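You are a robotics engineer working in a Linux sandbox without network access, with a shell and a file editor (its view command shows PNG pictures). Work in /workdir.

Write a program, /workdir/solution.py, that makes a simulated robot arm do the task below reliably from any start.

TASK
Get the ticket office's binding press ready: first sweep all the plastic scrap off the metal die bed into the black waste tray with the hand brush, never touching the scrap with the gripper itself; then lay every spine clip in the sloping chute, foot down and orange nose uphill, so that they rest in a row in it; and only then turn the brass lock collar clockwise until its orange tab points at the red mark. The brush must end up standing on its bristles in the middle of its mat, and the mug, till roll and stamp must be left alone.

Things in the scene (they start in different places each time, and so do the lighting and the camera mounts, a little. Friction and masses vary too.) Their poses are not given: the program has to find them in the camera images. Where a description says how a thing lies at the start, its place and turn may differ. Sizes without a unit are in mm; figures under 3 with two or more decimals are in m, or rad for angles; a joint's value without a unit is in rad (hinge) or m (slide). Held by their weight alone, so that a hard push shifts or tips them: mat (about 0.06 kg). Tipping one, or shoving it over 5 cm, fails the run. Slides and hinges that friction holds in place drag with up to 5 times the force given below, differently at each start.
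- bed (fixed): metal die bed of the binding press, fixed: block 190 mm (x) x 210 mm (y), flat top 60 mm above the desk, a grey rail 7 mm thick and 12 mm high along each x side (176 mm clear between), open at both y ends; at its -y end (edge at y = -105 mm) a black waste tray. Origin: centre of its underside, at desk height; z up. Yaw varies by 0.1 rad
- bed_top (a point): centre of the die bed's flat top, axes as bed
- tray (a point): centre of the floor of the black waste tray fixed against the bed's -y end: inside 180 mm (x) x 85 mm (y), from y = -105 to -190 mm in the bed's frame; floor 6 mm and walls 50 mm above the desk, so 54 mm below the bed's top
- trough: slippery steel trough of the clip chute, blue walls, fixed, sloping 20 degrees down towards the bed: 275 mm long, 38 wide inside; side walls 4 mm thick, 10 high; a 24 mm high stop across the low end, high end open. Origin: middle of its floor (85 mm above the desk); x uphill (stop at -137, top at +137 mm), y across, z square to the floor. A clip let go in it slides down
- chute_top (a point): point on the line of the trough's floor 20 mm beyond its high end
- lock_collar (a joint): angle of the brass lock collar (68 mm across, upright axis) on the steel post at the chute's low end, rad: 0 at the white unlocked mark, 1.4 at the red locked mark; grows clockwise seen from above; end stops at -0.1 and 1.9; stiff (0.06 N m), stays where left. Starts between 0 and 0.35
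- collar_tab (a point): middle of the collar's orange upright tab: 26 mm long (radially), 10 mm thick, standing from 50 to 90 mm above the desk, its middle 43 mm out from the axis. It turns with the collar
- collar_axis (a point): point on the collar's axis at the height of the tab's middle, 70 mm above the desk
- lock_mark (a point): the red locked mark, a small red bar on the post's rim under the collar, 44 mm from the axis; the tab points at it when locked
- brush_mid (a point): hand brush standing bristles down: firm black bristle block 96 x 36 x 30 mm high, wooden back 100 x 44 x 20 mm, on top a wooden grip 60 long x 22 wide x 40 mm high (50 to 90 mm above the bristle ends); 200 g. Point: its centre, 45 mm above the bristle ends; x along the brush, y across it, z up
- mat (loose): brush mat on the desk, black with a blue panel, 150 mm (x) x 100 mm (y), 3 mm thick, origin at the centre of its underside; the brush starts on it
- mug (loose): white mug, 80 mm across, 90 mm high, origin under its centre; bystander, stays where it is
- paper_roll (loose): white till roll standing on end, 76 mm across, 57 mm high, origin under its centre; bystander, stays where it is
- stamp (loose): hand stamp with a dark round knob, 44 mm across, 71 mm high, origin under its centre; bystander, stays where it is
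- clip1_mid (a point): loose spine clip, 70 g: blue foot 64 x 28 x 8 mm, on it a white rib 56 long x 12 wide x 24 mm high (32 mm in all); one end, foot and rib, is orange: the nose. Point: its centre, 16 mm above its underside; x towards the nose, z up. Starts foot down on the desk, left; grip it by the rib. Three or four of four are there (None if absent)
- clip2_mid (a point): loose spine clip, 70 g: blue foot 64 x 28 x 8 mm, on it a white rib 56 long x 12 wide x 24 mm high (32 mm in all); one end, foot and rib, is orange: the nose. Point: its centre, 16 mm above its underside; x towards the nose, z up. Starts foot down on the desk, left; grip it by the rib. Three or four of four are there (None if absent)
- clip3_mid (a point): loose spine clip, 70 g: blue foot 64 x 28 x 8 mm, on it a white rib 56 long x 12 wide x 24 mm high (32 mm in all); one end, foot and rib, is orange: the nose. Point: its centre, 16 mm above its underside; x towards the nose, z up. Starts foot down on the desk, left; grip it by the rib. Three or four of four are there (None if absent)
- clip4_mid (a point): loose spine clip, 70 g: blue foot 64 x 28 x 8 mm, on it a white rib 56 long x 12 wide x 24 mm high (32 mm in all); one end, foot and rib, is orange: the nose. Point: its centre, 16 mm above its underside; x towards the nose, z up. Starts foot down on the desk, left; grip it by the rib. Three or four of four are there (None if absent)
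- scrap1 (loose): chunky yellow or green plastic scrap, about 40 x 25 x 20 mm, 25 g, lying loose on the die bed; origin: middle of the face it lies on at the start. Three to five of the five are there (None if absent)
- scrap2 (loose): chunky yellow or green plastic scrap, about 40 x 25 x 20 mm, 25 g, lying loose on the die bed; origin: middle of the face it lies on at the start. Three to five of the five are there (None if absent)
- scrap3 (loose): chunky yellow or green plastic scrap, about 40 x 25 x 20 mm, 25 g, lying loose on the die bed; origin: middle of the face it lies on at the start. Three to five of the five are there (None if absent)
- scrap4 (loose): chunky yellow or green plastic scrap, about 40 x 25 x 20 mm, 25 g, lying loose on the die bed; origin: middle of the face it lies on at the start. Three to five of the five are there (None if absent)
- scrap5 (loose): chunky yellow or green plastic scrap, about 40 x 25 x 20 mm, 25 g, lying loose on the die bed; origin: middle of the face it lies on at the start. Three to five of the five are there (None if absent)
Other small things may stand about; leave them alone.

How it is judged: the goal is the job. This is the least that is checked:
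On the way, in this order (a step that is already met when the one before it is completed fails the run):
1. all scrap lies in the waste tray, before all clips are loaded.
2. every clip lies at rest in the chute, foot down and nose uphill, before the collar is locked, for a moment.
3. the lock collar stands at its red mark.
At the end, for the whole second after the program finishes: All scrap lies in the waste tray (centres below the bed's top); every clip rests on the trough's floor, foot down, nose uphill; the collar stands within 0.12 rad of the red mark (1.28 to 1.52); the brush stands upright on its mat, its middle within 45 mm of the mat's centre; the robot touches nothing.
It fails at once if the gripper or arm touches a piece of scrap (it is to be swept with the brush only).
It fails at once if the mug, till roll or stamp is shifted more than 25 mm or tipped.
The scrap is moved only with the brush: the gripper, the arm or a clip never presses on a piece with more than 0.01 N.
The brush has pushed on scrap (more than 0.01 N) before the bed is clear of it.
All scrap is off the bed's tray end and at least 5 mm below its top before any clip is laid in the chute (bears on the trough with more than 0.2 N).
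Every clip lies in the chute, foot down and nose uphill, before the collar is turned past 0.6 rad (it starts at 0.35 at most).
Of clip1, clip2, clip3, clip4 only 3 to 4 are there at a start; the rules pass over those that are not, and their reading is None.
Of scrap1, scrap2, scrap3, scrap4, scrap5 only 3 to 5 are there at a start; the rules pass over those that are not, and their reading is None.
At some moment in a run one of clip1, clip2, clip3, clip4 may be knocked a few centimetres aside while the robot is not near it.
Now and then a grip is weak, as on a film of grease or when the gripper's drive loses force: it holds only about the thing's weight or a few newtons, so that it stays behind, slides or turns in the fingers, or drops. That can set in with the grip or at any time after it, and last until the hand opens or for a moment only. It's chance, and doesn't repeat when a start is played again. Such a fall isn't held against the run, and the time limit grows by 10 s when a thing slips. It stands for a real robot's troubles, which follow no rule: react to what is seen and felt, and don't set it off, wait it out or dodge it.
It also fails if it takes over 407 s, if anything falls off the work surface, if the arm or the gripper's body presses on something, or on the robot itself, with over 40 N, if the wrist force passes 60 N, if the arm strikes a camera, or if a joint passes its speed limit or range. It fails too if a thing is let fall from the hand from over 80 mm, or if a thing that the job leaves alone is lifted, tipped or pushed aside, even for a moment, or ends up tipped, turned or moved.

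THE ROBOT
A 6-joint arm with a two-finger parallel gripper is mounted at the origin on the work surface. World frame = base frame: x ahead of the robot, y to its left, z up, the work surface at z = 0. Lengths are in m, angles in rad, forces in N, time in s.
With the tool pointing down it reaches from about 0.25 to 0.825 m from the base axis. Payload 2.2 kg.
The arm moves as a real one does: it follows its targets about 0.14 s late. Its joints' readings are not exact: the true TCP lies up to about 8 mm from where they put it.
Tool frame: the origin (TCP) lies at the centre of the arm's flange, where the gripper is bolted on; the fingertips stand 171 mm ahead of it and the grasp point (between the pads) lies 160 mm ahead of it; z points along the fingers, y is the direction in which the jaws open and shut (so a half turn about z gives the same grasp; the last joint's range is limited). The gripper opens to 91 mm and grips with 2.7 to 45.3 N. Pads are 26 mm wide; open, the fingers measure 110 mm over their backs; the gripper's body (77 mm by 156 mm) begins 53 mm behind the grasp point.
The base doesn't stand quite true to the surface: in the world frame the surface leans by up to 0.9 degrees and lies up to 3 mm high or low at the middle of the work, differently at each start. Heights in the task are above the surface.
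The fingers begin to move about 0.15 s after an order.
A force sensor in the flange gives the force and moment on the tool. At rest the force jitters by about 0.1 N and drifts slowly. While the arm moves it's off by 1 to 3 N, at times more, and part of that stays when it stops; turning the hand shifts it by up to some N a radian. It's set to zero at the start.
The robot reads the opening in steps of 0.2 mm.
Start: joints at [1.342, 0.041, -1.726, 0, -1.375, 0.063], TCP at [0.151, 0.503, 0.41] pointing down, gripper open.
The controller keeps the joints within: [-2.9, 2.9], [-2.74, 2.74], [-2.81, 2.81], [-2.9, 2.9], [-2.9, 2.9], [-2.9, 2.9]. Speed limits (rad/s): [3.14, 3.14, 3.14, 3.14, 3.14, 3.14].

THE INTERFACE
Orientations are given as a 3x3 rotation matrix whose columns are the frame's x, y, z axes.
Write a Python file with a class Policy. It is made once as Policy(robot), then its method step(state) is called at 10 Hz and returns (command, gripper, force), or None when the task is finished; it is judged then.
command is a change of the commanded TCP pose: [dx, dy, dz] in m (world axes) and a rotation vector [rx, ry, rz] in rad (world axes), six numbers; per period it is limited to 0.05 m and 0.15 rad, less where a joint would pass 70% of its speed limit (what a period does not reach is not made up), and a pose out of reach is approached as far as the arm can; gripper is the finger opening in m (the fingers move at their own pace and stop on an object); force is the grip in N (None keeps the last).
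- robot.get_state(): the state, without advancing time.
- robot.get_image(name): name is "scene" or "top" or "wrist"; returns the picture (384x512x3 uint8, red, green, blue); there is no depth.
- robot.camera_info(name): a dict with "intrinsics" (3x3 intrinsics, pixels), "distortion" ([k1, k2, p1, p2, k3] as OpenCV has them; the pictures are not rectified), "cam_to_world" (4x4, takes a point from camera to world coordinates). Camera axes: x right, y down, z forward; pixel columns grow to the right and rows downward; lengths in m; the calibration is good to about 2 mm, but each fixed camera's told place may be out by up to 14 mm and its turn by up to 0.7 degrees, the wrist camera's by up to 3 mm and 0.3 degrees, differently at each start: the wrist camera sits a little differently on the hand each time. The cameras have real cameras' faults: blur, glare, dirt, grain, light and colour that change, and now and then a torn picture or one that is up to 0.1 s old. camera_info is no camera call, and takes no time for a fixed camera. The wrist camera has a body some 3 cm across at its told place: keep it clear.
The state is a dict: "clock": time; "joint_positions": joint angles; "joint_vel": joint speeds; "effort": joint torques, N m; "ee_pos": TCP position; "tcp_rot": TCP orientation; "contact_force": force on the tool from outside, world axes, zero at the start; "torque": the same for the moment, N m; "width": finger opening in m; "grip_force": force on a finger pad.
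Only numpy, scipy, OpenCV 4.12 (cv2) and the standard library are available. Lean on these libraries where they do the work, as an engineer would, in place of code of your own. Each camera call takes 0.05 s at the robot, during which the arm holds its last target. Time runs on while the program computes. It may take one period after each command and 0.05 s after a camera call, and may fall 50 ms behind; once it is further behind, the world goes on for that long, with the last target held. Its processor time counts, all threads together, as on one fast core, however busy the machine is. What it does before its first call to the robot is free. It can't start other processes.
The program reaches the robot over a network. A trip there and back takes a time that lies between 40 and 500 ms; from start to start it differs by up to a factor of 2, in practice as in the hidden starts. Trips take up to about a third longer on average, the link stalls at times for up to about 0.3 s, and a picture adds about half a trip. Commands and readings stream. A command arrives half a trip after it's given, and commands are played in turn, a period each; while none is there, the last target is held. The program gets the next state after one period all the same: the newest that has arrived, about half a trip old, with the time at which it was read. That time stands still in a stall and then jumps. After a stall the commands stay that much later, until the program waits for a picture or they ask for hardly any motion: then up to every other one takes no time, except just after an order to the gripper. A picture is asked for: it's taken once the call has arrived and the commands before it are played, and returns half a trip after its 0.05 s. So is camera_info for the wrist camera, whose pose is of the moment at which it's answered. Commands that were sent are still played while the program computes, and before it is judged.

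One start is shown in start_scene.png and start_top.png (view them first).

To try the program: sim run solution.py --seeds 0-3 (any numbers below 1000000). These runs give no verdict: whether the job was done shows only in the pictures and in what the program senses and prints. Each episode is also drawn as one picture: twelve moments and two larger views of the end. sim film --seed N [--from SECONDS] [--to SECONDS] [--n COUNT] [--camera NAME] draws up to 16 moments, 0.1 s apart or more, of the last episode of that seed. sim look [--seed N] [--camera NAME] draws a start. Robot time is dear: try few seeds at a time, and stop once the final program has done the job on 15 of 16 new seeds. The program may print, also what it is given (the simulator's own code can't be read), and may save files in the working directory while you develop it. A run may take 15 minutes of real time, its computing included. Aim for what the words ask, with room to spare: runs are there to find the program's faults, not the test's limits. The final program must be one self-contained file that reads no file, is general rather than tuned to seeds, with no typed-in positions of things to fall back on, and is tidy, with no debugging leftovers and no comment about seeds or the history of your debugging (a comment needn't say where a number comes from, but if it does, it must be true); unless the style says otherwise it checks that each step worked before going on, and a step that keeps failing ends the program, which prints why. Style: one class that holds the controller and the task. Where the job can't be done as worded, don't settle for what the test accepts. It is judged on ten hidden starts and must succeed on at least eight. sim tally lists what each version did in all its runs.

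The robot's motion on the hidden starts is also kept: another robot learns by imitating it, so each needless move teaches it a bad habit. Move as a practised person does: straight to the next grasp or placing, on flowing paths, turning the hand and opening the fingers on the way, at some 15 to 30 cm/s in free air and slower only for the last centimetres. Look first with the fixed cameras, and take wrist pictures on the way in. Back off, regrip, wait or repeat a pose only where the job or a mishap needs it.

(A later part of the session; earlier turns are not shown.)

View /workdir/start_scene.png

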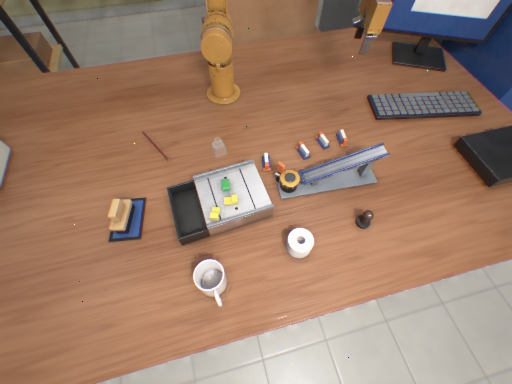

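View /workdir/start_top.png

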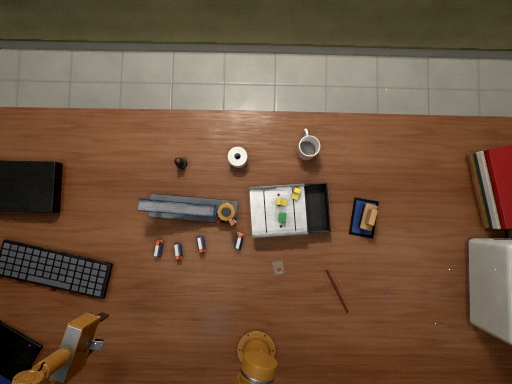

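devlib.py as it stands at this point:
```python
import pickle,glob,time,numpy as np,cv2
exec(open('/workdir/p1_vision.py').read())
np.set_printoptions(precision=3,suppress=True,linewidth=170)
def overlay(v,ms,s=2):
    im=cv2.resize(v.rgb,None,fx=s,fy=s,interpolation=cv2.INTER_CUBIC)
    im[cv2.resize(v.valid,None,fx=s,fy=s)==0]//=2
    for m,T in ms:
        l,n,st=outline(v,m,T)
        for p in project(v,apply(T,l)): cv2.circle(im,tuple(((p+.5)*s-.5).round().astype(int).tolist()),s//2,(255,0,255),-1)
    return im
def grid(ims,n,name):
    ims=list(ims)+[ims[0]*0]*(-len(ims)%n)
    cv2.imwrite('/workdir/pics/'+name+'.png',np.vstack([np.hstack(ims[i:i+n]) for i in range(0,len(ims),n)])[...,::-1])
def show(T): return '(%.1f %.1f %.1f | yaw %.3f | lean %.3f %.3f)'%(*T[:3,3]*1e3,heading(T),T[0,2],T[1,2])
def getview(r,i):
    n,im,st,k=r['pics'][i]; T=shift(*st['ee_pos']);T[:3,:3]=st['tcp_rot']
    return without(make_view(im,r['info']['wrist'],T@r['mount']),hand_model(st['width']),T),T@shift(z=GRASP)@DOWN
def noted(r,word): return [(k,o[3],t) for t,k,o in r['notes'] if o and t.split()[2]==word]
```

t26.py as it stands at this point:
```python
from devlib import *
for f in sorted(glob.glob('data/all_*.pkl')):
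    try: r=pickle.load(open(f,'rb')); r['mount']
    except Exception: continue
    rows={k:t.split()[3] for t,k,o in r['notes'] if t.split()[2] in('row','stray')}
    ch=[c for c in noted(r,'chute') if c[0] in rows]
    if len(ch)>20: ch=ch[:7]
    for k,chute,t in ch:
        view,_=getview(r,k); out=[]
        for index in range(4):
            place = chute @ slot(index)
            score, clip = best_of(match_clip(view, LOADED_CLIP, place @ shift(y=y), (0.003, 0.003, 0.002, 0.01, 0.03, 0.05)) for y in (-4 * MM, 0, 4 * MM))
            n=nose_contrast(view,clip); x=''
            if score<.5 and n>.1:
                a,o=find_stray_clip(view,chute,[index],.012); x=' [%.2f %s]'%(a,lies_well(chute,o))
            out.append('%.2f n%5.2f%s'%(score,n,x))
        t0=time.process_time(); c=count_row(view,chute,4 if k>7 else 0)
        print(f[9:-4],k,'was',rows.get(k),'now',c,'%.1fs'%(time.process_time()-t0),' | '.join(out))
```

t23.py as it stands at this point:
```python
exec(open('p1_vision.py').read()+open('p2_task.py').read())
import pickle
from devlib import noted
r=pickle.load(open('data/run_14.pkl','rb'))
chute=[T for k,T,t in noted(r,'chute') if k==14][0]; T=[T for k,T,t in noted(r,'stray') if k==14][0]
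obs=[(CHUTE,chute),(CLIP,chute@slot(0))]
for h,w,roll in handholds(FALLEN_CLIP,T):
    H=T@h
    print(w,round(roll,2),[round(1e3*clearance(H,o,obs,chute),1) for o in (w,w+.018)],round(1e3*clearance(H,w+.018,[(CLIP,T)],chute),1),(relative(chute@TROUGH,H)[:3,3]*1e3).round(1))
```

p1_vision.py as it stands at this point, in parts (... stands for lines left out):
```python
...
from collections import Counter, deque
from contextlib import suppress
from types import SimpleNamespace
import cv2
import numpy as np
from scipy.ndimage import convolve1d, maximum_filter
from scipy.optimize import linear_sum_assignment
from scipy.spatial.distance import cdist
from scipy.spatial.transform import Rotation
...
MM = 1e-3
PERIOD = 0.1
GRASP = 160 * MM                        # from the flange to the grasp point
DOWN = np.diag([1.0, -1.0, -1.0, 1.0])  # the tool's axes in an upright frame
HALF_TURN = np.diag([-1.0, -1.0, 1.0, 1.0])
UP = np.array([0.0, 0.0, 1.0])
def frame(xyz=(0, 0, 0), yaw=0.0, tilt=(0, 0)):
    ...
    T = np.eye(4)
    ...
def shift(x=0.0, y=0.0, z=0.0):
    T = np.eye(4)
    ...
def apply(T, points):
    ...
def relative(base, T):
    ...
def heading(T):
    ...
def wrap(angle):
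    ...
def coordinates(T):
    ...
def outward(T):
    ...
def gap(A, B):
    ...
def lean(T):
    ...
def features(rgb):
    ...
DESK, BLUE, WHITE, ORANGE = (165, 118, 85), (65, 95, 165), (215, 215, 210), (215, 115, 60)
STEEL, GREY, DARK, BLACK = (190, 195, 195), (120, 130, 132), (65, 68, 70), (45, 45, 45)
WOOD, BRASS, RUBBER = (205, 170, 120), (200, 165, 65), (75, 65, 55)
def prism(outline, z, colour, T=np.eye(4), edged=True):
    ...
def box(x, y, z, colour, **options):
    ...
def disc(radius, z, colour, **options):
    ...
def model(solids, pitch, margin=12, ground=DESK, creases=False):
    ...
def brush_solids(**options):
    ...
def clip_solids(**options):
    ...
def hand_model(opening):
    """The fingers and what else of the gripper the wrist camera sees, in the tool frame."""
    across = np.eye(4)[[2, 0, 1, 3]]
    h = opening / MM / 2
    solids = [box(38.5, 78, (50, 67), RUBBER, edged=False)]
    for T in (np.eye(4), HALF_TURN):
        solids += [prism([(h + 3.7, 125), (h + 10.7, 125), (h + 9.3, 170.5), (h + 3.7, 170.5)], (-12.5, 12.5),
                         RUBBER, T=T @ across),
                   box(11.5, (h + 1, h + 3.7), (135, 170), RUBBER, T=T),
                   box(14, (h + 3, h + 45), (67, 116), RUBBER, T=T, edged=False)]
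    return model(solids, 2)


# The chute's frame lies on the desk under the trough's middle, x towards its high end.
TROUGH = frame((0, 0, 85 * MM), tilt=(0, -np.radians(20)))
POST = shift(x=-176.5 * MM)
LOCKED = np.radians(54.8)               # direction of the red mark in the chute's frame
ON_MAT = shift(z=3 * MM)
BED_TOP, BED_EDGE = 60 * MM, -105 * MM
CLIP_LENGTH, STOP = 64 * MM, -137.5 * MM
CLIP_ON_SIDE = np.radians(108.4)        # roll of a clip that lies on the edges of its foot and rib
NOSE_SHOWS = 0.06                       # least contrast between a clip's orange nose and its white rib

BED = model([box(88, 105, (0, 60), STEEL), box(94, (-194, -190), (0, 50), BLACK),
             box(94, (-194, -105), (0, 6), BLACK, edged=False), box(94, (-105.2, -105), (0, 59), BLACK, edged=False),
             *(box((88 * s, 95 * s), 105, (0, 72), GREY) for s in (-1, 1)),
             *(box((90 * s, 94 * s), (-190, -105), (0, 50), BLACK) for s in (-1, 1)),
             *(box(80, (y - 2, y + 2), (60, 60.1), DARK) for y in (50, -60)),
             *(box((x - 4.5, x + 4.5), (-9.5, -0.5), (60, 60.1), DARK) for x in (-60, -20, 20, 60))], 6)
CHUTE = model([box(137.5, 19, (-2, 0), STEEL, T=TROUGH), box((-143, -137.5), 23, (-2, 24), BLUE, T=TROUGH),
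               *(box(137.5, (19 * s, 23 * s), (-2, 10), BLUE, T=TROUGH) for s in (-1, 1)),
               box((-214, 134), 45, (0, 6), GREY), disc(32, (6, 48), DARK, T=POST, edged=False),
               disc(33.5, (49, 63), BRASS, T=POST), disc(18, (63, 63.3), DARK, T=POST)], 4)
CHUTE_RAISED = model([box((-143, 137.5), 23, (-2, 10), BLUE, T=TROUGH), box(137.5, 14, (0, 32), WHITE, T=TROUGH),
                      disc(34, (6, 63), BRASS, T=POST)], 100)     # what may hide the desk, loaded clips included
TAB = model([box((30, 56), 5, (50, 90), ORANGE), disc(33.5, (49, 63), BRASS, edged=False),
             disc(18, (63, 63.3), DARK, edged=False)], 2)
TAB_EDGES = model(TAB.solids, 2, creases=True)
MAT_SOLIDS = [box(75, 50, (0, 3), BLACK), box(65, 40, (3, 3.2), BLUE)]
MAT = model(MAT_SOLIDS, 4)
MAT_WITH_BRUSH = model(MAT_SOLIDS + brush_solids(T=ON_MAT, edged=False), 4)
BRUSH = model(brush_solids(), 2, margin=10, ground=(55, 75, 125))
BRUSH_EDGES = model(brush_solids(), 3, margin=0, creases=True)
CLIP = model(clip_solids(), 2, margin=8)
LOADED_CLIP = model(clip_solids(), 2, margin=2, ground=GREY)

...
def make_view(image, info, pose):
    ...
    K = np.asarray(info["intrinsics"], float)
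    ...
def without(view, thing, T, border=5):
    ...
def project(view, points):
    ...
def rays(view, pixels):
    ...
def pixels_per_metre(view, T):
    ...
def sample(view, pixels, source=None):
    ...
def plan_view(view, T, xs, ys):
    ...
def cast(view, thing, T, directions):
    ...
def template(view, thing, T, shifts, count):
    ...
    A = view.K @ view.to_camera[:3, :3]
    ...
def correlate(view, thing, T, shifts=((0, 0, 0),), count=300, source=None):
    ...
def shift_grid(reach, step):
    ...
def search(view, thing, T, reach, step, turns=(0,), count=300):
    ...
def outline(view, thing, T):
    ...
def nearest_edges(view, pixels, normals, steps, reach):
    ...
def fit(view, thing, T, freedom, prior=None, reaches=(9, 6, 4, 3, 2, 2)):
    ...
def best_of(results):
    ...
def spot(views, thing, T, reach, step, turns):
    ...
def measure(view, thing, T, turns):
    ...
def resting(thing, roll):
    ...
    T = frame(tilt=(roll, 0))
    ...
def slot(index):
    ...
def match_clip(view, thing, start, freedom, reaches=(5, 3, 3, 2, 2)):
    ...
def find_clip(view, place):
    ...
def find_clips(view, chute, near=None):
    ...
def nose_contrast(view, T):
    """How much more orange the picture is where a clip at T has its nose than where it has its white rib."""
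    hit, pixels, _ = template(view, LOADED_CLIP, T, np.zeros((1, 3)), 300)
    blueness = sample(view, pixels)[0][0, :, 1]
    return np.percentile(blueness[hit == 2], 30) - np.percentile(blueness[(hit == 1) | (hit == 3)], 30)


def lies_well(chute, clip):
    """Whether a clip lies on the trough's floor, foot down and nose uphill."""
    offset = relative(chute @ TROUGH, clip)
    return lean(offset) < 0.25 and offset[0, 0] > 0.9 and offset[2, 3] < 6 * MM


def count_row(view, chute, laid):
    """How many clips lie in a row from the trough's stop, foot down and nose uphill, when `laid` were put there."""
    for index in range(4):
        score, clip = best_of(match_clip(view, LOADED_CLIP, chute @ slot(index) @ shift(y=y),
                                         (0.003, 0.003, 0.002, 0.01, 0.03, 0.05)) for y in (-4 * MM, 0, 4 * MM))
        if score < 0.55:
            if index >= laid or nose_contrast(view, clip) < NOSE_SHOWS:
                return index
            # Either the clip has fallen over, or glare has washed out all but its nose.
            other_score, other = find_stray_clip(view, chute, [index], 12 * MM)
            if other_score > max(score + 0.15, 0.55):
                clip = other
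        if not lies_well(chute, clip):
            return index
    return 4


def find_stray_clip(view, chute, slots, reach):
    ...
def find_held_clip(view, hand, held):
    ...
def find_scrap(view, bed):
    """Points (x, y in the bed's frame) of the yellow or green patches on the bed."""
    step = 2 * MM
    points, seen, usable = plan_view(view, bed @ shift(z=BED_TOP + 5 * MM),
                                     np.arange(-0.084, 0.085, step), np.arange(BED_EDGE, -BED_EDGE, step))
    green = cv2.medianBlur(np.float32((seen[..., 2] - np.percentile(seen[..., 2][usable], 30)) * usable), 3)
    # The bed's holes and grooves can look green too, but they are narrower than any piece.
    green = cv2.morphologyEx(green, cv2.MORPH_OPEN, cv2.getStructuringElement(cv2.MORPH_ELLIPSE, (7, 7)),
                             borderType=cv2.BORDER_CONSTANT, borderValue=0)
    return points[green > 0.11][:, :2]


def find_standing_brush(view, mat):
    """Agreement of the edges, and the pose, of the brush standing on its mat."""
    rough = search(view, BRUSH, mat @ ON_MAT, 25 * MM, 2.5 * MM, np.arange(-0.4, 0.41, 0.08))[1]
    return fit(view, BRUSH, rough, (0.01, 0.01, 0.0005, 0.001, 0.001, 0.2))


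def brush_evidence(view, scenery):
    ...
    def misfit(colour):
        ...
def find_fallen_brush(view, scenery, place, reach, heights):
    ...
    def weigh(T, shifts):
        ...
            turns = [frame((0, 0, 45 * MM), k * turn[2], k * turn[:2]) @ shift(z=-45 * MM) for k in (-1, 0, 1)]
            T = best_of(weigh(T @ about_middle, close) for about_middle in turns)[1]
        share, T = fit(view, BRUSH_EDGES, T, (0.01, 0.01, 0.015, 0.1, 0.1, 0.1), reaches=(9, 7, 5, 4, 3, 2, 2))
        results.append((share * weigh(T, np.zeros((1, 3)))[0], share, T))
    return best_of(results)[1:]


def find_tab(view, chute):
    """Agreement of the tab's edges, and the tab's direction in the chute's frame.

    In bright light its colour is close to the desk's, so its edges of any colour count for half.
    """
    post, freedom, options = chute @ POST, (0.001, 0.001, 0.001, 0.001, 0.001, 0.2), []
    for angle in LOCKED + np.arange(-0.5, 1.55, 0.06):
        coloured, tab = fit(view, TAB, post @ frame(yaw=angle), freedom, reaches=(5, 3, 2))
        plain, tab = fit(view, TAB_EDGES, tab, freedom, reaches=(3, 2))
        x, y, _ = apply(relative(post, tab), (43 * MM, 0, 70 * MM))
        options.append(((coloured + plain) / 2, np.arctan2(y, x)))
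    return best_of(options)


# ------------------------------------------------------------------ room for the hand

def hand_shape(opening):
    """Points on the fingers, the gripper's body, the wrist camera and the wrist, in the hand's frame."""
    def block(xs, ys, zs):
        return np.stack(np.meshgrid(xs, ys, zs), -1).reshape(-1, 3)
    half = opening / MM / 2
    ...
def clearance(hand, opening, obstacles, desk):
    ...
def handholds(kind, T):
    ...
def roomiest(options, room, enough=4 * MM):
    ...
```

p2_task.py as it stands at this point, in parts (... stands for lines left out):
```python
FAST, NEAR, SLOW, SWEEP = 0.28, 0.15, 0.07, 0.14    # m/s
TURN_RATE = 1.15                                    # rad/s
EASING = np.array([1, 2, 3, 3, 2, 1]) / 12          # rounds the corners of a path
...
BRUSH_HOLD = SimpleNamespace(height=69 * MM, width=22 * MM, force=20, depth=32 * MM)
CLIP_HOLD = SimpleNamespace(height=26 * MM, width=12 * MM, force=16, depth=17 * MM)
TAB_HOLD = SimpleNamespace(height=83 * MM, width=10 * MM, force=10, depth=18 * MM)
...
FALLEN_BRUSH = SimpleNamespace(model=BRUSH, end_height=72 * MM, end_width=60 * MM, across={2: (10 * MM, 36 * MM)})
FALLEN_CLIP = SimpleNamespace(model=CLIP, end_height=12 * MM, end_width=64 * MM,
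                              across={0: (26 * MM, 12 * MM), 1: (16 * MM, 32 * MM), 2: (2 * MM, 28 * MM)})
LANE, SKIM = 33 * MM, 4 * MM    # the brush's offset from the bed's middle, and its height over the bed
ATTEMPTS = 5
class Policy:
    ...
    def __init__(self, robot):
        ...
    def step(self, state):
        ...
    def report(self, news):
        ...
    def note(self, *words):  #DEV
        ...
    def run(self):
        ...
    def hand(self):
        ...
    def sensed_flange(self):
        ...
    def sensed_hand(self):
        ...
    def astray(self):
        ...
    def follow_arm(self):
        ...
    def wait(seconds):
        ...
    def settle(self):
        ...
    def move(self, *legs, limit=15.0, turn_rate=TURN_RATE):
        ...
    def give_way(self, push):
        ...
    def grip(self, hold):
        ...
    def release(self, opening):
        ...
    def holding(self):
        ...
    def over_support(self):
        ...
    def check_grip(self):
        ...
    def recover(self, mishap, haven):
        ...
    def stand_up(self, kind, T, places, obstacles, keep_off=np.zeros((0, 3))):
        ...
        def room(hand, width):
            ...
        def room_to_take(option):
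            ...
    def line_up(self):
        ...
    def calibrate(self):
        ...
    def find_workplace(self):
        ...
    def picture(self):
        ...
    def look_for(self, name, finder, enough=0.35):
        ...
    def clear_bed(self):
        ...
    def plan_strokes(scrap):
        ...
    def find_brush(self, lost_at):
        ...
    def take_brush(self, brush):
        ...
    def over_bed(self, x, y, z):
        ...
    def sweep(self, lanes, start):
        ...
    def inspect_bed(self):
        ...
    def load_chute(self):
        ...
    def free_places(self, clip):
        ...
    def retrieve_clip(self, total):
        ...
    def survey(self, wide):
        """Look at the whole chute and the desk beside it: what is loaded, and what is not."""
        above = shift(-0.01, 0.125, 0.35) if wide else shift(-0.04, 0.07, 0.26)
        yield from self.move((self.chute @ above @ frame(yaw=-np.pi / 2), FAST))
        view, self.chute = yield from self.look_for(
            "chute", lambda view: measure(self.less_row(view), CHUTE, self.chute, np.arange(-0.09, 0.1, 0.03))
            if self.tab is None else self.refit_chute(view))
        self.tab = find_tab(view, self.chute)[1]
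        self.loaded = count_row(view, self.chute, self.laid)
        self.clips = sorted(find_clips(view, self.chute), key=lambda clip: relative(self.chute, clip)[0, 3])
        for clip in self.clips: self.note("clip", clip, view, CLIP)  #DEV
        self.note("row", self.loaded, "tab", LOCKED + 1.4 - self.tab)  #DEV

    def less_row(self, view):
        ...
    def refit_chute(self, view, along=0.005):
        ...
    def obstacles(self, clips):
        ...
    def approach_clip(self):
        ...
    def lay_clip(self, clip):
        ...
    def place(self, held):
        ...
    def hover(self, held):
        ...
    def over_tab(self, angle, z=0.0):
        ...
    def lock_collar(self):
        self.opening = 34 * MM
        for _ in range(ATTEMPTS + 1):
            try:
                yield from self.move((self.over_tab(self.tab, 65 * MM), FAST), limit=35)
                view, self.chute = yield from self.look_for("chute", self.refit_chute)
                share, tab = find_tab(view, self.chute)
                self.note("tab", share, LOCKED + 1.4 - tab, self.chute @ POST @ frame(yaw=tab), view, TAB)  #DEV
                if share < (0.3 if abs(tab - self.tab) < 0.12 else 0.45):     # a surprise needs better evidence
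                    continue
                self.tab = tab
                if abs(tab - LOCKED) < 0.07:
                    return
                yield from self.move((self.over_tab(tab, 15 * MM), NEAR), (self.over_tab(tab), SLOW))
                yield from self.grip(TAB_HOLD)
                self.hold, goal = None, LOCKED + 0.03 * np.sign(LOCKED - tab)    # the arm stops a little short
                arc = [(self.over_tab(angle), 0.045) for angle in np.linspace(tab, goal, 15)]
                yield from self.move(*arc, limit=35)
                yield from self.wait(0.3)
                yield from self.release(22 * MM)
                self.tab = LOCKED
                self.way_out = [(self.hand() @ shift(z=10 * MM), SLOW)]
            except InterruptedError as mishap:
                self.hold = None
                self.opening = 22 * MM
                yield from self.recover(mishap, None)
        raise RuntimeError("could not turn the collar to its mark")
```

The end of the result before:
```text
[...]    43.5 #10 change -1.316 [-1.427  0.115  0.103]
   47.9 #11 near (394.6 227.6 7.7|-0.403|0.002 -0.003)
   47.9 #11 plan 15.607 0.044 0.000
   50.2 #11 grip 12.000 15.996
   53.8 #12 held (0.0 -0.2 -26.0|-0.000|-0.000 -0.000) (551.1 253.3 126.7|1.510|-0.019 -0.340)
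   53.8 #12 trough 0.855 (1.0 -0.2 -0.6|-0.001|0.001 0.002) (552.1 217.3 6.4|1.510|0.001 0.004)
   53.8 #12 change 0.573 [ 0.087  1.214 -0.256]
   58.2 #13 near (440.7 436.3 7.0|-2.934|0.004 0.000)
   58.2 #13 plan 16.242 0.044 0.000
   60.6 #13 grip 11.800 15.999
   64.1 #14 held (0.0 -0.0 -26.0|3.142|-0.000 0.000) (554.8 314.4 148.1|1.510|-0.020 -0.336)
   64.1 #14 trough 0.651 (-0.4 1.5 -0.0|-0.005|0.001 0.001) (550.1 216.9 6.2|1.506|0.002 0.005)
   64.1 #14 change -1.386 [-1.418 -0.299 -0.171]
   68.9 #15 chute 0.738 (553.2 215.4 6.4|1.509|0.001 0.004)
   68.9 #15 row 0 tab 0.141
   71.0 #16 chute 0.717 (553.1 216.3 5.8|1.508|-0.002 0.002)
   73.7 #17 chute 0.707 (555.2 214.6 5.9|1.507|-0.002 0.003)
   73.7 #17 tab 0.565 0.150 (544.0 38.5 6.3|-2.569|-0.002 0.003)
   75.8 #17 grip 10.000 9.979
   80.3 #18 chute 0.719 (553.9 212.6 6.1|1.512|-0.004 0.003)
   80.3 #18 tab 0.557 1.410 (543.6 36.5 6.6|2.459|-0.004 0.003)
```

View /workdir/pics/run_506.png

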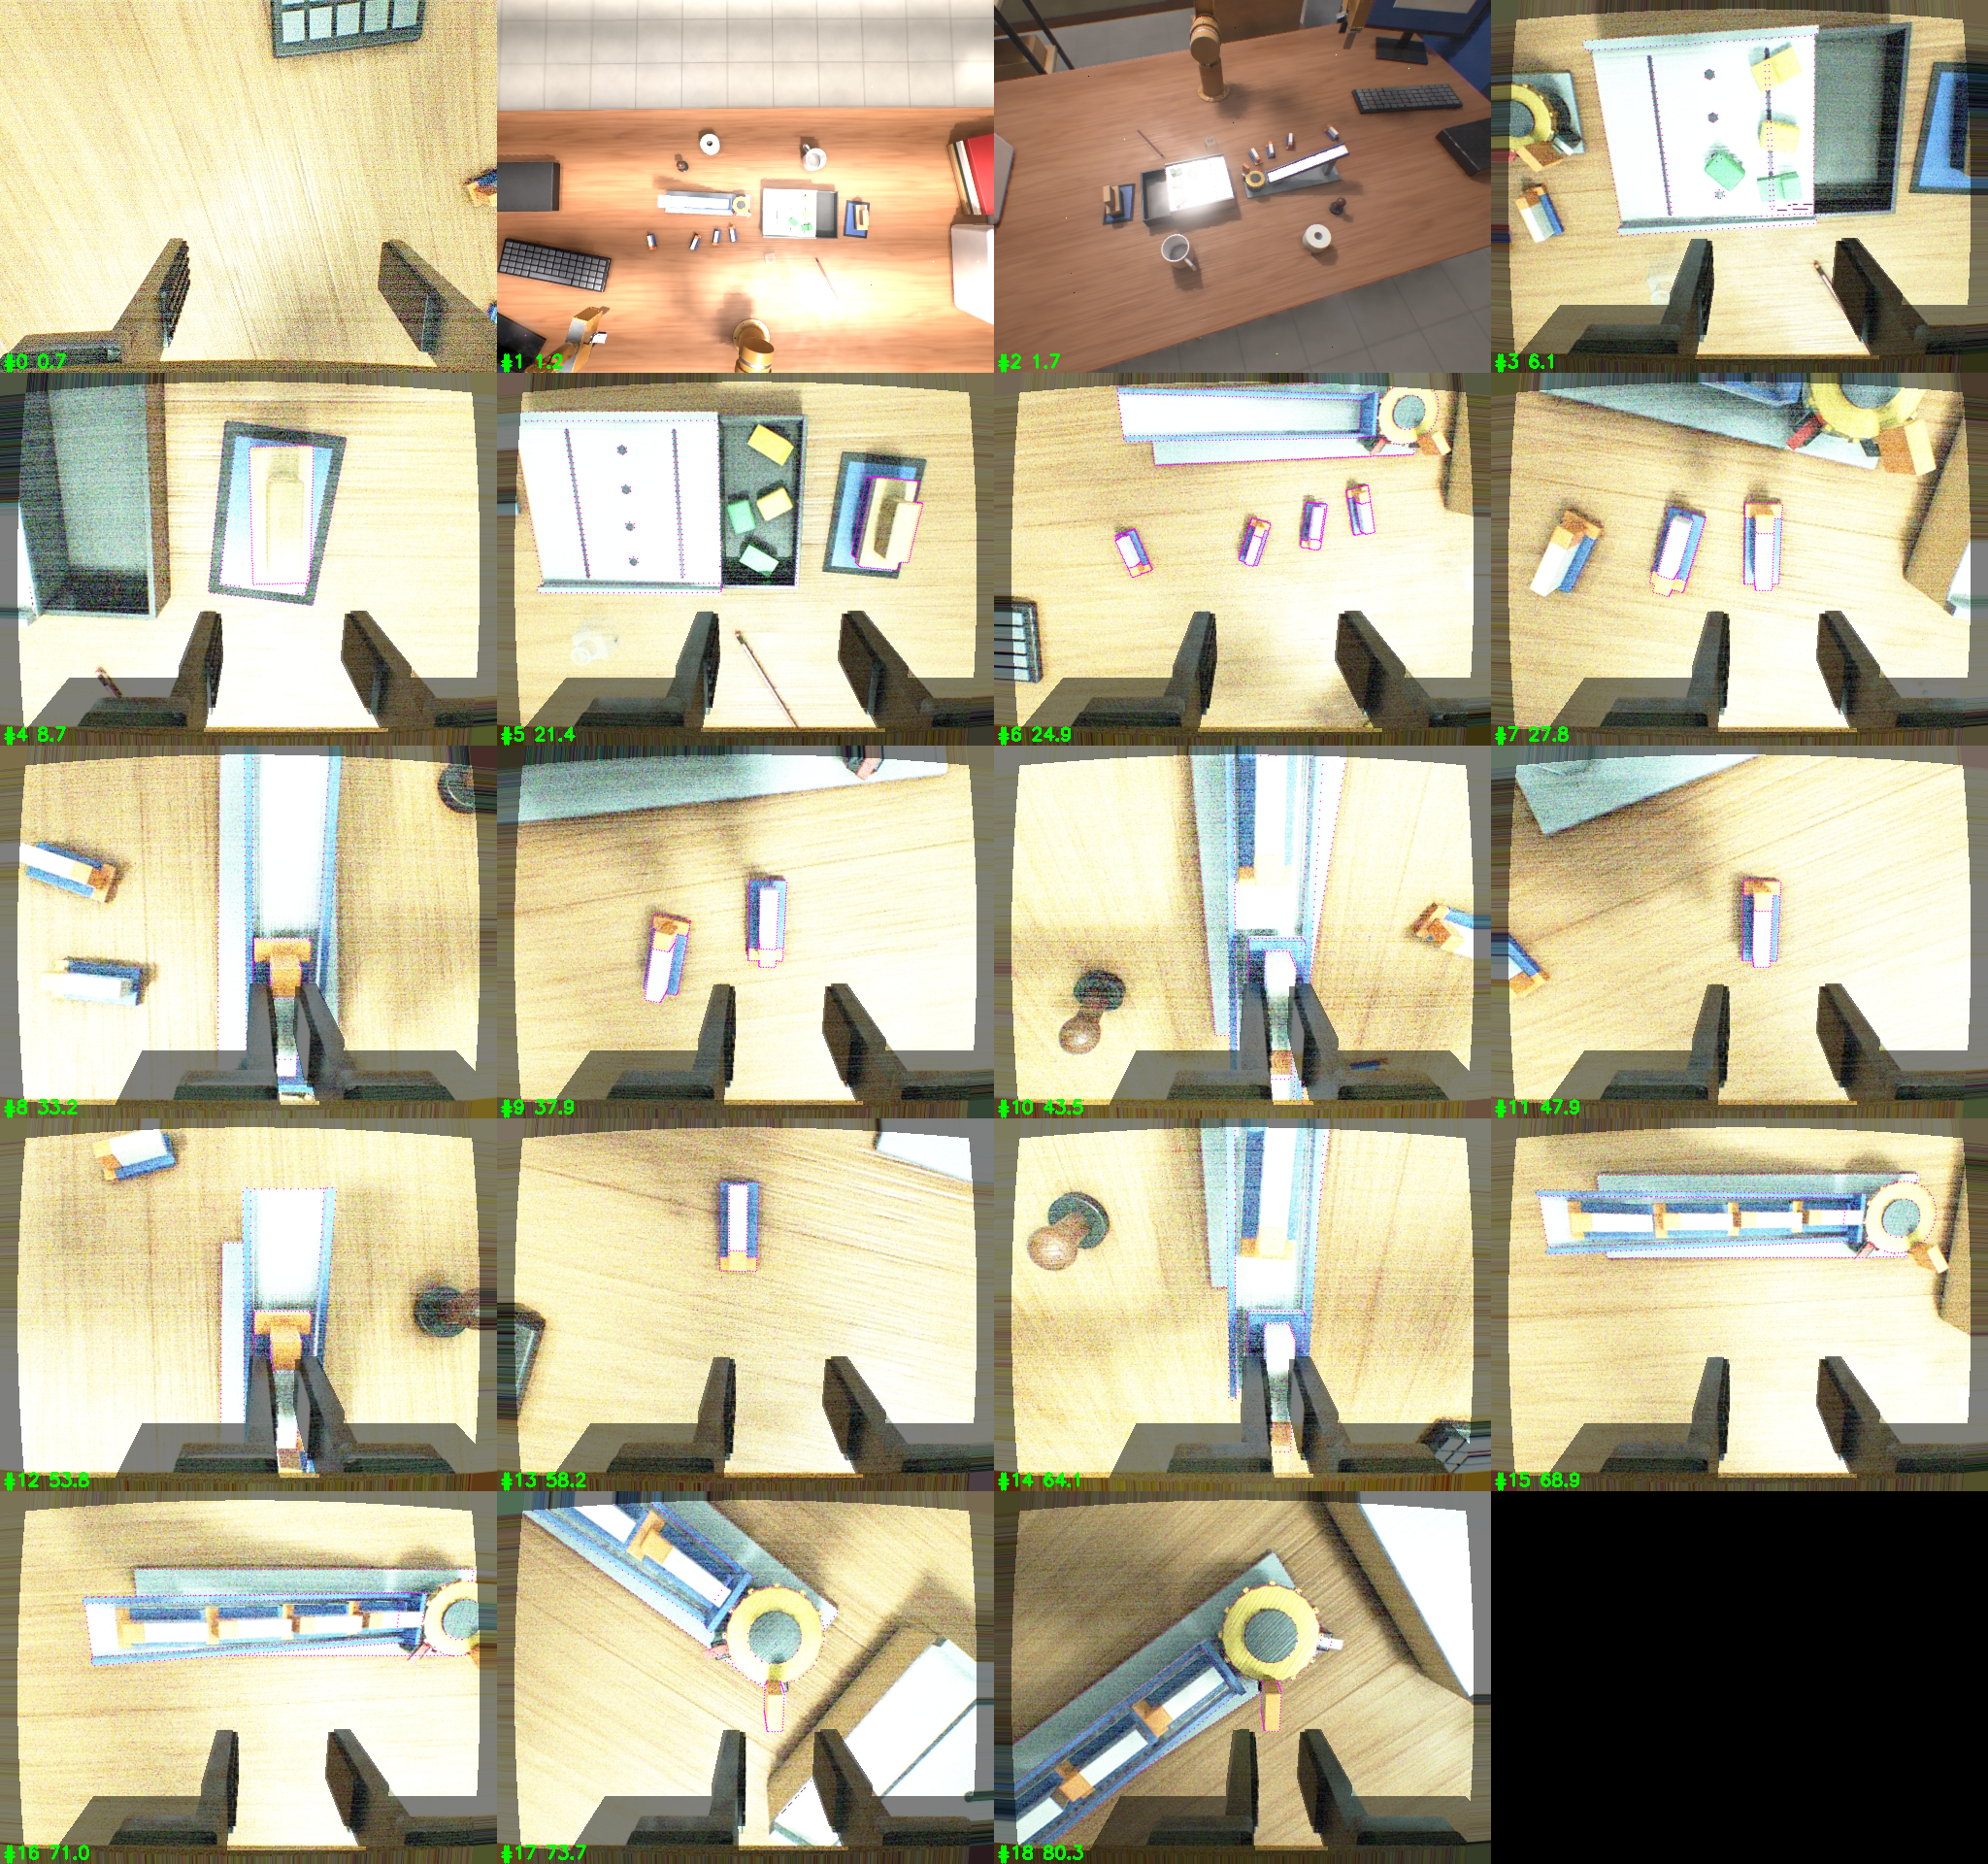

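```bash
cd /workdir; cat > t36.py <<'E'
from devlib import *
r=pickle.load(open('data/run_506.pkl','rb'))
for k,chute,t in noted(r,'chute')[1:3]:
    view,_=getview(r,k)
    for index in range(4):
        score, clip = best_of(match_clip(view, LOADED_CLIP, chute@slot(index) @ shift(y=y), (0.003, 0.003, 0.002, 0.01, 0.03, 0.05)) for y in (-4 * MM, 0, 4 * MM))
        a,o=find_stray_clip(view,chute,[index],.012)
        print(k,index,'%.2f n %.2f'%(score,nose_contrast(view,clip)),lies_well(chute,clip),'other %.2f'%a,show(relative(chute@slot(index),o)))
E
python3 t36.py
cat > stress.py <<'E'
from devlib import *
import sys
from multiprocessing import Pool
def degrade(im,mode,rng):
    if mode=='none': return im
    f=im.astype(np.float32); m=np.percentile(f.mean(2),60)
    tgt,cast_,sig,bl={'hot':(225,(1,1.03,.97),6,0),'hotgreen':(225,(.96,1.08,.95),14,0),'hotblue':(215,(.92,1,1.15),10,0),'dark':(45,(1.05,1,.95),8,0),'blur':(m,(1.08,1,.9),4,1.5)}[mode]
    f=f*(tgt/m)*np.array(cast_,np.float32)
    if bl: f=cv2.GaussianBlur(f,(0,0),bl)
    return np.clip(f+rng.normal(0,sig,f.shape),0,255).astype(np.uint8)
def job(a):
    f,mode=a; rng=np.random.default_rng(1); r=pickle.load(open(f,'rb')); s=f[9:-15]; bad=[]; n=0
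    r['pics']=[(nm,degrade(im,mode,rng) if nm=='wrist' else im,st,k) for nm,im,st,k in r['pics']]
    V=lambda k:getview(r,k)[0]; ch=noted(r,'chute'); C=lambda k:[T for kk,T,t in ch if kk<=k][-1]
    for i,(k,T,t) in enumerate(noted(r,'bed')):
        sh,B=measure(V(k),BED,shift(.012,-.01)@T,np.arange(-.09,.1,.03)) if i==0 else fit(V(k),BED,T,(.005,.005,.005,.005,.005,.02))
        if sh<.4 or np.linalg.norm(B[:3,3]-T[:3,3])>.003: bad.append(('bed',k,round(sh,2),(1e3*(B-T)[:3,3]).round(1)))
        if i and len(find_scrap(V(k),B)): bad.append(('falsescrap',k))
    for k,T,t in noted(r,'mat'):
        sh,M=measure(V(k),MAT_WITH_BRUSH,shift(.008,-.008)@T,np.arange(-.2,.21,.05)); s2,b=find_standing_brush(V(k),M); b0=[x for kk,x,_ in noted(r,'brush') if kk==k][0]
        if sh<.35 or s2<.5 or np.linalg.norm((b-b0)[:3,3])>.003: bad.append(('mat',k,round(sh,2),round(s2,2),(1e3*(b-b0)[:3,3]).round(1)))
    rows={k:int(t.split()[3]) for t,k,o in r['notes'] if t.split()[2]=='row' and t.split()[3].isdigit()}
    for i,(k,T,t) in enumerate(ch):
        if i==0:
            sh,B=measure(V(k),CHUTE,shift(.012,-.01)@T,np.arange(-.09,.1,.03))
            if sh<.4 or np.linalg.norm(B[:3,3]-T[:3,3])>.003: bad.append(('chute',k,round(sh,2),(1e3*(B-T)[:3,3]).round(1)))
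        if k in rows:
            want=4 if s in('214','506') and i else rows[k]; c=count_row(V(k),T,want)
            if c!=want: bad.append(('row',k,c,want))
            ref=[x for kk,x,_ in noted(r,'clip') if kk==k and abs(relative(T,x)[2,3]-.031)>.004]; got=find_clips(V(k),T)
            if len(got)!=len(ref): bad.append(('survey',k,len(got),len(ref)))
    for k in sorted({k for k,T,t in noted(r,'near')}):
        hand=getview(r,k)[1]; ref=min((T for kk,T,t in noted(r,'near') if kk==k),key=lambda T:gap(T,hand)); got=find_clips(V(k),C(k),ref)
        g=min(got,key=lambda T:gap(T,ref)) if got else None
        if g is None or gap(g,ref)>.03: bad.append(('near missed',k))
        elif gap(g,ref)>.003 or abs(wrap(heading(g)-heading(ref)))>.1 or abs(lean(g)-lean(ref))>.2: bad.append(('near wrong',k,show(relative(ref,g))))
    for k,T,t in noted(r,'held'):
        v,hand=getview(r,k); h0=relative(hand,T); h0[1,3]=0; h=find_held_clip(v,hand,h0)
        if h is None or np.linalg.norm((h-h0)[:3,3])>.002 or lean(relative(h0,h))>.05: bad.append(('held',k,None if h is None else show(relative(h0,h))))
    for k,T,t in noted(r,'tab'):
        sh,a=find_tab(V(k),C(k)); e=wrap(a-heading(relative(C(k),T)))
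        if sh<.33 or abs(e)>.05: bad.append(('tab',k,round(sh,2),round(e,2)))
    return s,mode,bad
if __name__=='__main__':
    fs=[sorted(glob.glob(f'data/all_{s}_*.pkl'))[i] for s,i in ((100,-1),(5,-1),(6,-1),(11,-1),(14,-1),(300,-1))]
    jobs=[(f,m) for f in fs for m in('hot','hotgreen','hotblue','dark','blur')]+[(sorted(glob.glob(f'data/all_{s}_*.pkl'))[-1],m) for s in(214,506) for m in('none','blur')]
    with Pool() as p:
        for s,m,bad in p.imap(job,jobs):
            if bad: print(s,m,*[' '.join(map(str,b))+';' for b in bad])
E
nproc; time python3 stress.py
```

```text
15 0 0.51 n 0.19 True other 0.69 (15.4 -0.8 31.4 | yaw -0.017 | lean 0.170 -0.046)
15 1 0.64 n 0.28 True other 0.65 (9.4 -0.2 18.4 | yaw -0.030 | lean -0.103 -0.019)
15 2 0.66 n 0.40 True other 0.72 (1.7 0.6 14.2 | yaw -0.007 | lean 0.066 -0.024)
15 3 0.76 n 0.35 True other 0.77 (0.2 -0.3 0.7 | yaw -0.041 | lean 0.022 0.026)
16 0 0.51 n 0.20 True other 0.56 (8.8 -3.2 13.9 | yaw -0.026 | lean 0.097 -0.006)
16 1 0.59 n 0.14 True other 0.62 (5.8 -0.4 8.5 | yaw -0.025 | lean -0.031 -0.021)
16 2 0.73 n 0.30 True other 0.74 (3.9 -0.4 7.9 | yaw -0.016 | lean -0.020 -0.019)
16 3 0.74 n 0.35 True other 0.75 (-0.3 0.3 -3.9 | yaw -0.029 | lean 0.035 0.015)
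4
100 hotgreen tab 14 0.64 -1.09;
100 dark tab 14 0.68 -0.66; tab 15 0.63 -0.25;
6 hotgreen falsescrap 5; tab 17 0.65 -0.97; tab 18 0.59 -0.49;
6 dark tab 17 0.69 -0.97; tab 18 0.68 -0.5;
11 hotblue survey 14 0 1;
14 hotblue row 22 1 2;
14 dark survey 9 3 2; survey 34 1 0;
300 hotgreen tab 5 0.58 -1.24;
300 hotblue tab 5 0.57 -0.84;
300 dark tab 5 0.66 -1.15; tab 6 0.66 1.24;
506 none row 15 0 4;
506 blur mat 4 0.6 0.36 [ 0.3 -0.3 -1.4]; tab 17 0.43 -1.7;

real	0m36.543s
user	2m11.370s
sys	0m2.809s
```

```bash
cd /workdir; cat > t37.py <<'E'
from stress import *
TABONLY=model(TAB.solids[:1],2,margin=5)
def job(a):
    f,mode=a; rng=np.random.default_rng(1); r=pickle.load(open(f,'rb')); s=f[9:-15]; out=[]
    r['pics']=[(nm,degrade(im,mode,rng) if nm=='wrist' else im,st,k) for nm,im,st,k in r['pics']]
    ch=noted(r,'chute')
    for k,T,t in noted(r,'tab'):
        chute=[c for kk,c,_ in ch if kk==k][0]; post=chute@POST; a0=heading(relative(chute,T)); v0=getview(r,k)[0]; row=[]
        for sig in (0,1.2,2):
            v=SimpleNamespace(**{**vars(v0),'features':cv2.GaussianBlur(v0.features,(0,0),sig) if sig else v0.features}); R=[]
            for angle in LOCKED+np.arange(-.5,1.55,.06):
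                c,tb=fit(v,TAB,post@frame(yaw=angle),(.001,)*5+(.2,),reaches=(5,3,2)); p,tb=fit(v,TAB_EDGES,tb,(.001,)*5+(.2,),reaches=(3,2))
                x,y,_=apply(relative(post,tb),(.043,0,.07)); R.append((abs(wrap(np.arctan2(y,x)-a0)),c,p,correlate(v,TABONLY,tb)[0]))
            R=np.array(R); g=R[:,0]<.05; b=R[:,0]>.12
            for w in ((.5,.5,0),(1,0,0),(.35,.35,.3),(.5,.2,.3)):
                sc=R[:,1:]@w; row.append((sc[g].max(initial=0),sc[b].max()))
        out.append(row)
    return mode,out
fs=[sorted(glob.glob(f'data/all_{s}_*.pkl'))[-1] for s in (100,5,6,300)]
jobs=[(f,m) for f in fs for m in('none','hot','hotgreen','hotblue','dark','blur')]+[(sorted(glob.glob('data/all_506_*.pkl'))[-1],'none')]
D={}
with Pool() as p:
    for m,o in p.imap(job,jobs): D.setdefault(m,[]).extend(o)
for m,x in D.items():
    x=np.array(x); print(m,'\n true min',x[:,:,0].min(0).round(2),'\n fals max',x[:,:,1].max(0).round(2),'\n gap min ',(x[:,:,0]-x[:,:,1]).min(0).round(2))
E
python3 t37.py
cat > t38.py <<'E'
from stress import *
E7=cv2.getStructuringElement(cv2.MORPH_ELLIPSE,(7,7)); seen_=set(); D={}
for f in sorted(glob.glob('data/all_*.pkl'))[::-1]:
    try: r=pickle.load(open(f,'rb')); r['mount']
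    except Exception: continue
    s=f[9:-15]; P=list(r['pics'])
    for n,(k,bed,t) in enumerate(noted(r,'bed')):
      if (s,n) in seen_: continue
      seen_.add((s,n))
      for mode in ('none','hot','hotgreen','hotblue','dark'):
        if s in('0','214','400','506') and mode!='none': continue
        r['pics'][k]=(P[k][0],degrade(P[k][1],mode,np.random.default_rng(0)),*P[k][2:])
        v,_=getview(r,k); step=2*MM
        pts,seen,us=plan_view(v,bed@shift(z=BED_TOP+5*MM),np.arange(-.084,.085,step),np.arange(BED_EDGE,-BED_EDGE,step))
        for w in (0,.3,.5):
            c=seen[...,2]-w*seen[...,1]; c=np.float32((c-np.percentile(c[us],30))*us)
            o=cv2.morphologyEx(cv2.medianBlur(c,3),cv2.MORPH_OPEN,E7,borderType=cv2.BORDER_CONSTANT,borderValue=0)
            if n: D.setdefault((w,mode,'empty'),[]).append(o.max())
            else:
                nn,lab=cv2.connectedComponents((o>.11+.15*w).astype(np.uint8)); D.setdefault((w,mode,'full'),[]).extend(o[lab==i].max() for i in range(1,nn))
for k in sorted(D): print(k,len(D[k]),np.round(sorted(D[k],reverse=k[2]=='empty')[:5],2))
E
python3 t38.py
```

```text
none 
 true min [0.56 0.36 0.44 0.4  0.45 0.3  0.36 0.33 0.32 0.17 0.3  0.25] 
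 fals max [0.45 0.45 0.33 0.29 0.34 0.33 0.28 0.26 0.31 0.3  0.27 0.24] 
 gap min  [0.17 0.13 0.12 0.11 0.13 0.11 0.12 0.11 0.1  0.03 0.06 0.07]
hot 
 true min [0.51 0.35 0.35 0.3  0.38 0.2  0.26 0.23 0.25 0.14 0.2  0.15] 
 fals max [0.48 0.4  0.38 0.35 0.44 0.44 0.28 0.28 0.44 0.45 0.26 0.25] 
 gap min  [ 0.07  0.04  0.01  0.    0.12 -0.03  0.02 -0.02 -0.01 -0.19 -0.   -0.03]
hotgreen 
 true min [0.51 0.4  0.36 0.32 0.36 0.24 0.25 0.21 0.19 0.06 0.13 0.09] 
 fals max [0.65 0.61 0.52 0.5  0.53 0.48 0.32 0.3  0.45 0.4  0.27 0.23] 
 gap min  [-0.07 -0.08 -0.11 -0.1   0.   -0.04 -0.   -0.   -0.06 -0.17 -0.   -0.05]
hotblue 
 true min [0.51 0.43 0.39 0.35 0.39 0.26 0.3  0.26 0.26 0.12 0.2  0.16] 
 fals max [0.61 0.53 0.47 0.45 0.42 0.43 0.27 0.25 0.35 0.39 0.26 0.24] 
 gap min  [-0.06 -0.05 -0.07 -0.06  0.06  0.01  0.06  0.03  0.07 -0.12  0.02 -0.  ]
dark 
 true min [0.58 0.53 0.47 0.45 0.43 0.32 0.38 0.34 0.29 0.18 0.29 0.25] 
 fals max [0.69 0.67 0.53 0.51 0.55 0.52 0.43 0.4  0.42 0.28 0.26 0.23] 
 gap min  [-0.1  -0.1  -0.06 -0.05 -0.12 -0.2   0.01  0.01 -0.11 -0.07  0.03  0.04]
blur 
 true min [0.43 0.27 0.35 0.3  0.33 0.23 0.27 0.24 0.25 0.15 0.25 0.22] 
 fals max [0.57 0.44 0.37 0.34 0.33 0.35 0.25 0.23 0.29 0.27 0.27 0.24] 
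 gap min  [ 0.02 -0.17  0.03  0.    0.04 -0.13  0.02  0.01  0.07  0.01  0.03  0.03]
(0, 'dark', 'empty') 6 [0.05 0.05 0.05 0.04 0.04]
(0, 'dark', 'full') 52 [0.14 0.18 0.18 0.18 0.18]
(0, 'hot', 'empty') 6 [0.11 0.04 0.   0.   0.  ]
(0, 'hot', 'full') 47 [0.11 0.12 0.12 0.12 0.12]
(0, 'hotblue', 'empty') 6 [0.11 0.06 0.01 0.   0.  ]
(0, 'hotblue', 'full') 30 [0.11 0.11 0.12 0.12 0.12]
(0, 'hotgreen', 'empty') 6 [0.18 0.09 0.01 0.   0.  ]
(0, 'hotgreen', 'full') 48 [0.12 0.13 0.13 0.14 0.14]
(0, 'none', 'empty') 8 [0.03 0.02 0.02 0.02 0.02]
(0, 'none', 'full') 66 [0.12 0.15 0.17 0.2  0.2 ]
(0.3, 'dark', 'empty') 6 [0.06 0.05 0.05 0.04 0.04]
(0.3, 'dark', 'full') 51 [0.26 0.27 0.27 0.32 0.32]
(0.3, 'hot', 'empty') 6 [0.07 0.03 0.   0.   0.  ]
(0.3, 'hot', 'full') 42 [0.17 0.17 0.17 0.17 0.17]
(0.3, 'hotblue', 'empty') 6 [0.06 0.03 0.   0.   0.  ]
(0.3, 'hotblue', 'full') 26 [0.16 0.16 0.16 0.17 0.18]
(0.3, 'hotgreen', 'empty') 6 [0.14 0.07 0.   0.   0.  ]
(0.3, 'hotgreen', 'full') 49 [0.16 0.16 0.16 0.16 0.17]
(0.3, 'none', 'empty') 8 [0.03 0.02 0.02 0.02 0.01]
(0.3, 'none', 'full') 66 [0.18 0.19 0.19 0.23 0.28]
(0.5, 'dark', 'empty') 6 [0.06 0.06 0.06 0.04 0.04]
(0.5, 'dark', 'full') 51 [0.25 0.33 0.35 0.35 0.35]
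(0.5, 'hot', 'empty') 6 [0.05 0.02 0.   0.   0.  ]
(0.5, 'hot', 'full') 42 [0.2  0.2  0.2  0.2  0.21]
(0.5, 'hotblue', 'empty') 6 [0.03 0.02 0.   0.   0.  ]
(0.5, 'hotblue', 'full') 21 [0.19 0.19 0.2  0.2  0.22]
(0.5, 'hotgreen', 'empty') 6 [0.12 0.07 0.   0.   0.  ]
(0.5, 'hotgreen', 'full') 44 [0.19 0.19 0.21 0.22 0.23]
(0.5, 'none', 'empty') 8 [0.06 0.03 0.02 0.02 0.02]
(0.5, 'none', 'full') 65 [0.21 0.23 0.27 0.29 0.33]
```

```bash
cd /workdir; python3 - <<'E'
s=open('p1_vision.py').read()
old=s[s.index("    green = cv2.medianBlur("):s.index("def find_standing_brush")]
new='''    colour = seen[..., 2] - 0.5 * seen[..., 1]
    colour = cv2.medianBlur(np.float32((colour - np.percentile(colour[usable], 30)) * usable), 3)
    # The bed's holes and grooves can look green too, but they are narrower than any piece.
    colour = cv2.morphologyEx(colour, cv2.MORPH_OPEN, cv2.getStructuringElement(cv2.MORPH_ELLIPSE, (7, 7)),
                              borderType=cv2.BORDER_CONSTANT, borderValue=0)
    return points[colour > 0.17][:, :2]


'''
s=s.replace(old,new)
s=s.replace("TAB_EDGES = model(TAB.solids, 2, creases=True)\n","TAB_EDGES = model(TAB.solids, 2, creases=True)\nTAB_ALONE = model(TAB.solids[:1], 2, margin=5)\n")
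s=s.replace("""LOCKED = np.radians(54.8)               # direction of the red mark in the chute's frame
""","""LOCKED = np.radians(54.8)               # direction of the red mark in the chute's frame
UNLOCKED = LOCKED + 1.4                 # and of the white mark
""")
old=s[s.index("def find_tab("):s.index("# ------------------------------------------------------------------ room")]
new='''def find_tab(view, chute, turned=False, expected=np.inf):
    """Score and direction, in the chute's frame, of the tab, which is near the white mark until it is `turned`.

    Its colour is close to the desk's, so plain edges count too, and a close call goes to the `expected` direction.
    """
    view = SimpleNamespace(**{**vars(view), "features": cv2.GaussianBlur(view.features, (0, 0), 1.2)})
    post, freedom, options = chute @ POST, (0.001, 0.001, 0.001, 0.001, 0.001, 0.2), []
    for angle in UNLOCKED - np.arange(-0.05, 1.9 if turned else 0.4, 0.06):
        coloured, tab = fit(view, TAB, post @ frame(yaw=angle), freedom, reaches=(5, 3, 2))
        plain, tab = fit(view, TAB_EDGES, tab, freedom, reaches=(3, 2))
        x, y, _ = apply(relative(post, tab), (43 * MM, 0, 70 * MM))
        direction = np.arctan2(y, x)
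        score = np.mean([coloured, plain, correlate(view, TAB_ALONE, tab)[0]])
        options.append((score + 0.06 * (abs(direction - expected) < 0.12), direction))
    return best_of(options)


'''
s=s.replace(old,new)
s=s.replace("""            if other_score > max(score + 0.15, 0.55):
                clip = other
        if not lies_well(chute, clip):
            return index
""","""            if other_score > max(score + 0.15, 0.55) and not faces_uphill(chute, other):
                return index
""")
old=s[s.index("def lies_well("):s.index("def count_row(")]
new='''def faces_uphill(chute, clip):
    """Whether a clip in the trough has its foot down and its nose uphill."""
    offset = relative(chute @ TROUGH, clip)
    return lean(offset) < 0.3 and offset[0, 0] > 0.9


'''
s=s.replace(old,new)
s=s.replace("""for y in (-4 * MM, 0, 4 * MM))
        if score < 0.55:""","""for y in (-4 * MM, 0, 4 * MM))
        if relative(chute @ TROUGH, clip)[2, 3] > 6 * MM:
            return index
        if score < 0.55:""")
open('p1_vision.py','w').write(s)
s=open('p2_task.py').read()
s=s.replace("shift(-0.01, 0.125, 0.35)","shift(-0.01, 0.118, 0.35)")
s=s.replace("""        self.opening = 34 * MM
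        for _ in range(ATTEMPTS + 1):""","""        self.opening, turned = 34 * MM, False
        for _ in range(2 * ATTEMPTS):""")
s=s.replace("share, tab = find_tab(view, self.chute)","score, tab = find_tab(view, self.chute, turned, self.tab)").replace('self.note("tab", share','self.note("tab", score')
s=s.replace("""                if share < (0.3 if abs(tab - self.tab) < 0.12 else 0.45):     # a surprise needs better evidence
""","""                if score < 0.24:
""")
s=s.replace("""                yield from self.grip(TAB_HOLD)
""","""                turned = True
                yield from self.grip(TAB_HOLD)
""")
open('p2_task.py','w').write(s)
s=open('stress.py').read()
s=s.replace("sh,a=find_tab(V(k),C(k)); e=wrap(a-heading(relative(C(k),T)))","a0=heading(relative(C(k),T)); sh,a=find_tab(V(k),C(k),a0<1.5,a0+.04); e=wrap(a-a0)").replace("sh<.33 or abs(e)","sh<.28 or abs(e)")
s=s.replace("            ref=[x for kk,x,_ in noted(r,'clip')","            a0=UNLOCKED-float([t for t,kk,o in r['notes'] if kk==k and t.split()[2]=='row'][0].split()[-1]); sh,a=find_tab(V(k),T)\n            if abs(a-a0)>.08: bad.append(('survey tab',k,round(a-a0,2)))\n            ref=[x for kk,x,_ in noted(r,'clip')")
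open('stress.py','w').write(s)
E
python3 stress.py; python3 t26.py 2>&1 | tail -1;  sed -i 's/lies_well/faces_uphill/' t26.py; python3 t26.py | awk '{printf "%s#%s:%s>%s  ", substr($1,1,index($1,"_")-1),$2,$4,$6}'; cat > t39.py <<'E'
from devlib import *
for s in (0,1,2,3,4,5,6,100,300,506):
    r=pickle.load(open(sorted(f for f in glob.glob(f'data/all_{s}_*.pkl'))[-1],'rb')); ks={k for k,T,t in noted(r,'tab')}
    print(s,[('%.2f %.2f'%(sc,UNLOCKED-a)) for k,c,t in noted(r,'chute')[-2:] for sc,a in [find_tab(getview(r,k)[0],c,True,UNLOCKED-.7)]])
E
echo; python3 t39.py
```

```text
11 hotblue survey 14 0 1;
14 hotblue row 22 1 2;
14 dark survey 9 3 2; survey 34 1 0;
506 blur mat 4 0.6 0.36 [ 0.3 -0.3 -1.4];
NameError: name 'lies_well' is not defined
0#14:0.228>0  100#6:0>0  100#13:3>3  11#3:0>0  11#5:0>0  11#9:1>1  11#14:2>2  11#16:2>2  11#19:3>3  14#3:0>0  14#6:0>0  14#8:0>0  14#13:1>1  14#14:0.783>1  14#15:1>1  14#16:0.765>1  14#3:0>0  14#6:1>1  14#9:1>1  14#10:0.872>1  14#3:0>0  14#6:1>1  14#9:1>1  14#10:0.841>1  14#11:1>1  14#12:0.772>1  14#13:1>1  14#14:0.798>1  14#15:1>1  14#19:2>2  14#22:2>2  14#23:0.797>2  14#24:2>2  14#25:0.785>2  14#26:2>2  14#28:2>2  14#34:4>4  1#14:0.196>0  214#6:0>0  214#15:0>4  214#16:0.782>4  2#14:0.932>4  300#3:0>0  300#4:0>0  3#12:0.035>2  4#14:0.054>3  506#6:0>0  506#15:0>4  5#7:0>0  5#15:3>3  6#6:0>0  6#16:4>4  
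0 ['0.45 0.33', '0.37 0.98']
Traceback (most recent call last):
  File "/workdir/t39.py", line 3, in <module>
    r=pickle.load(open(sorted(f for f in glob.glob(f'data/all_{s}_*.pkl'))[-1],'rb')); ks={k for k,T,t in noted(r,'tab')}
EOFError: Ran out of input
```

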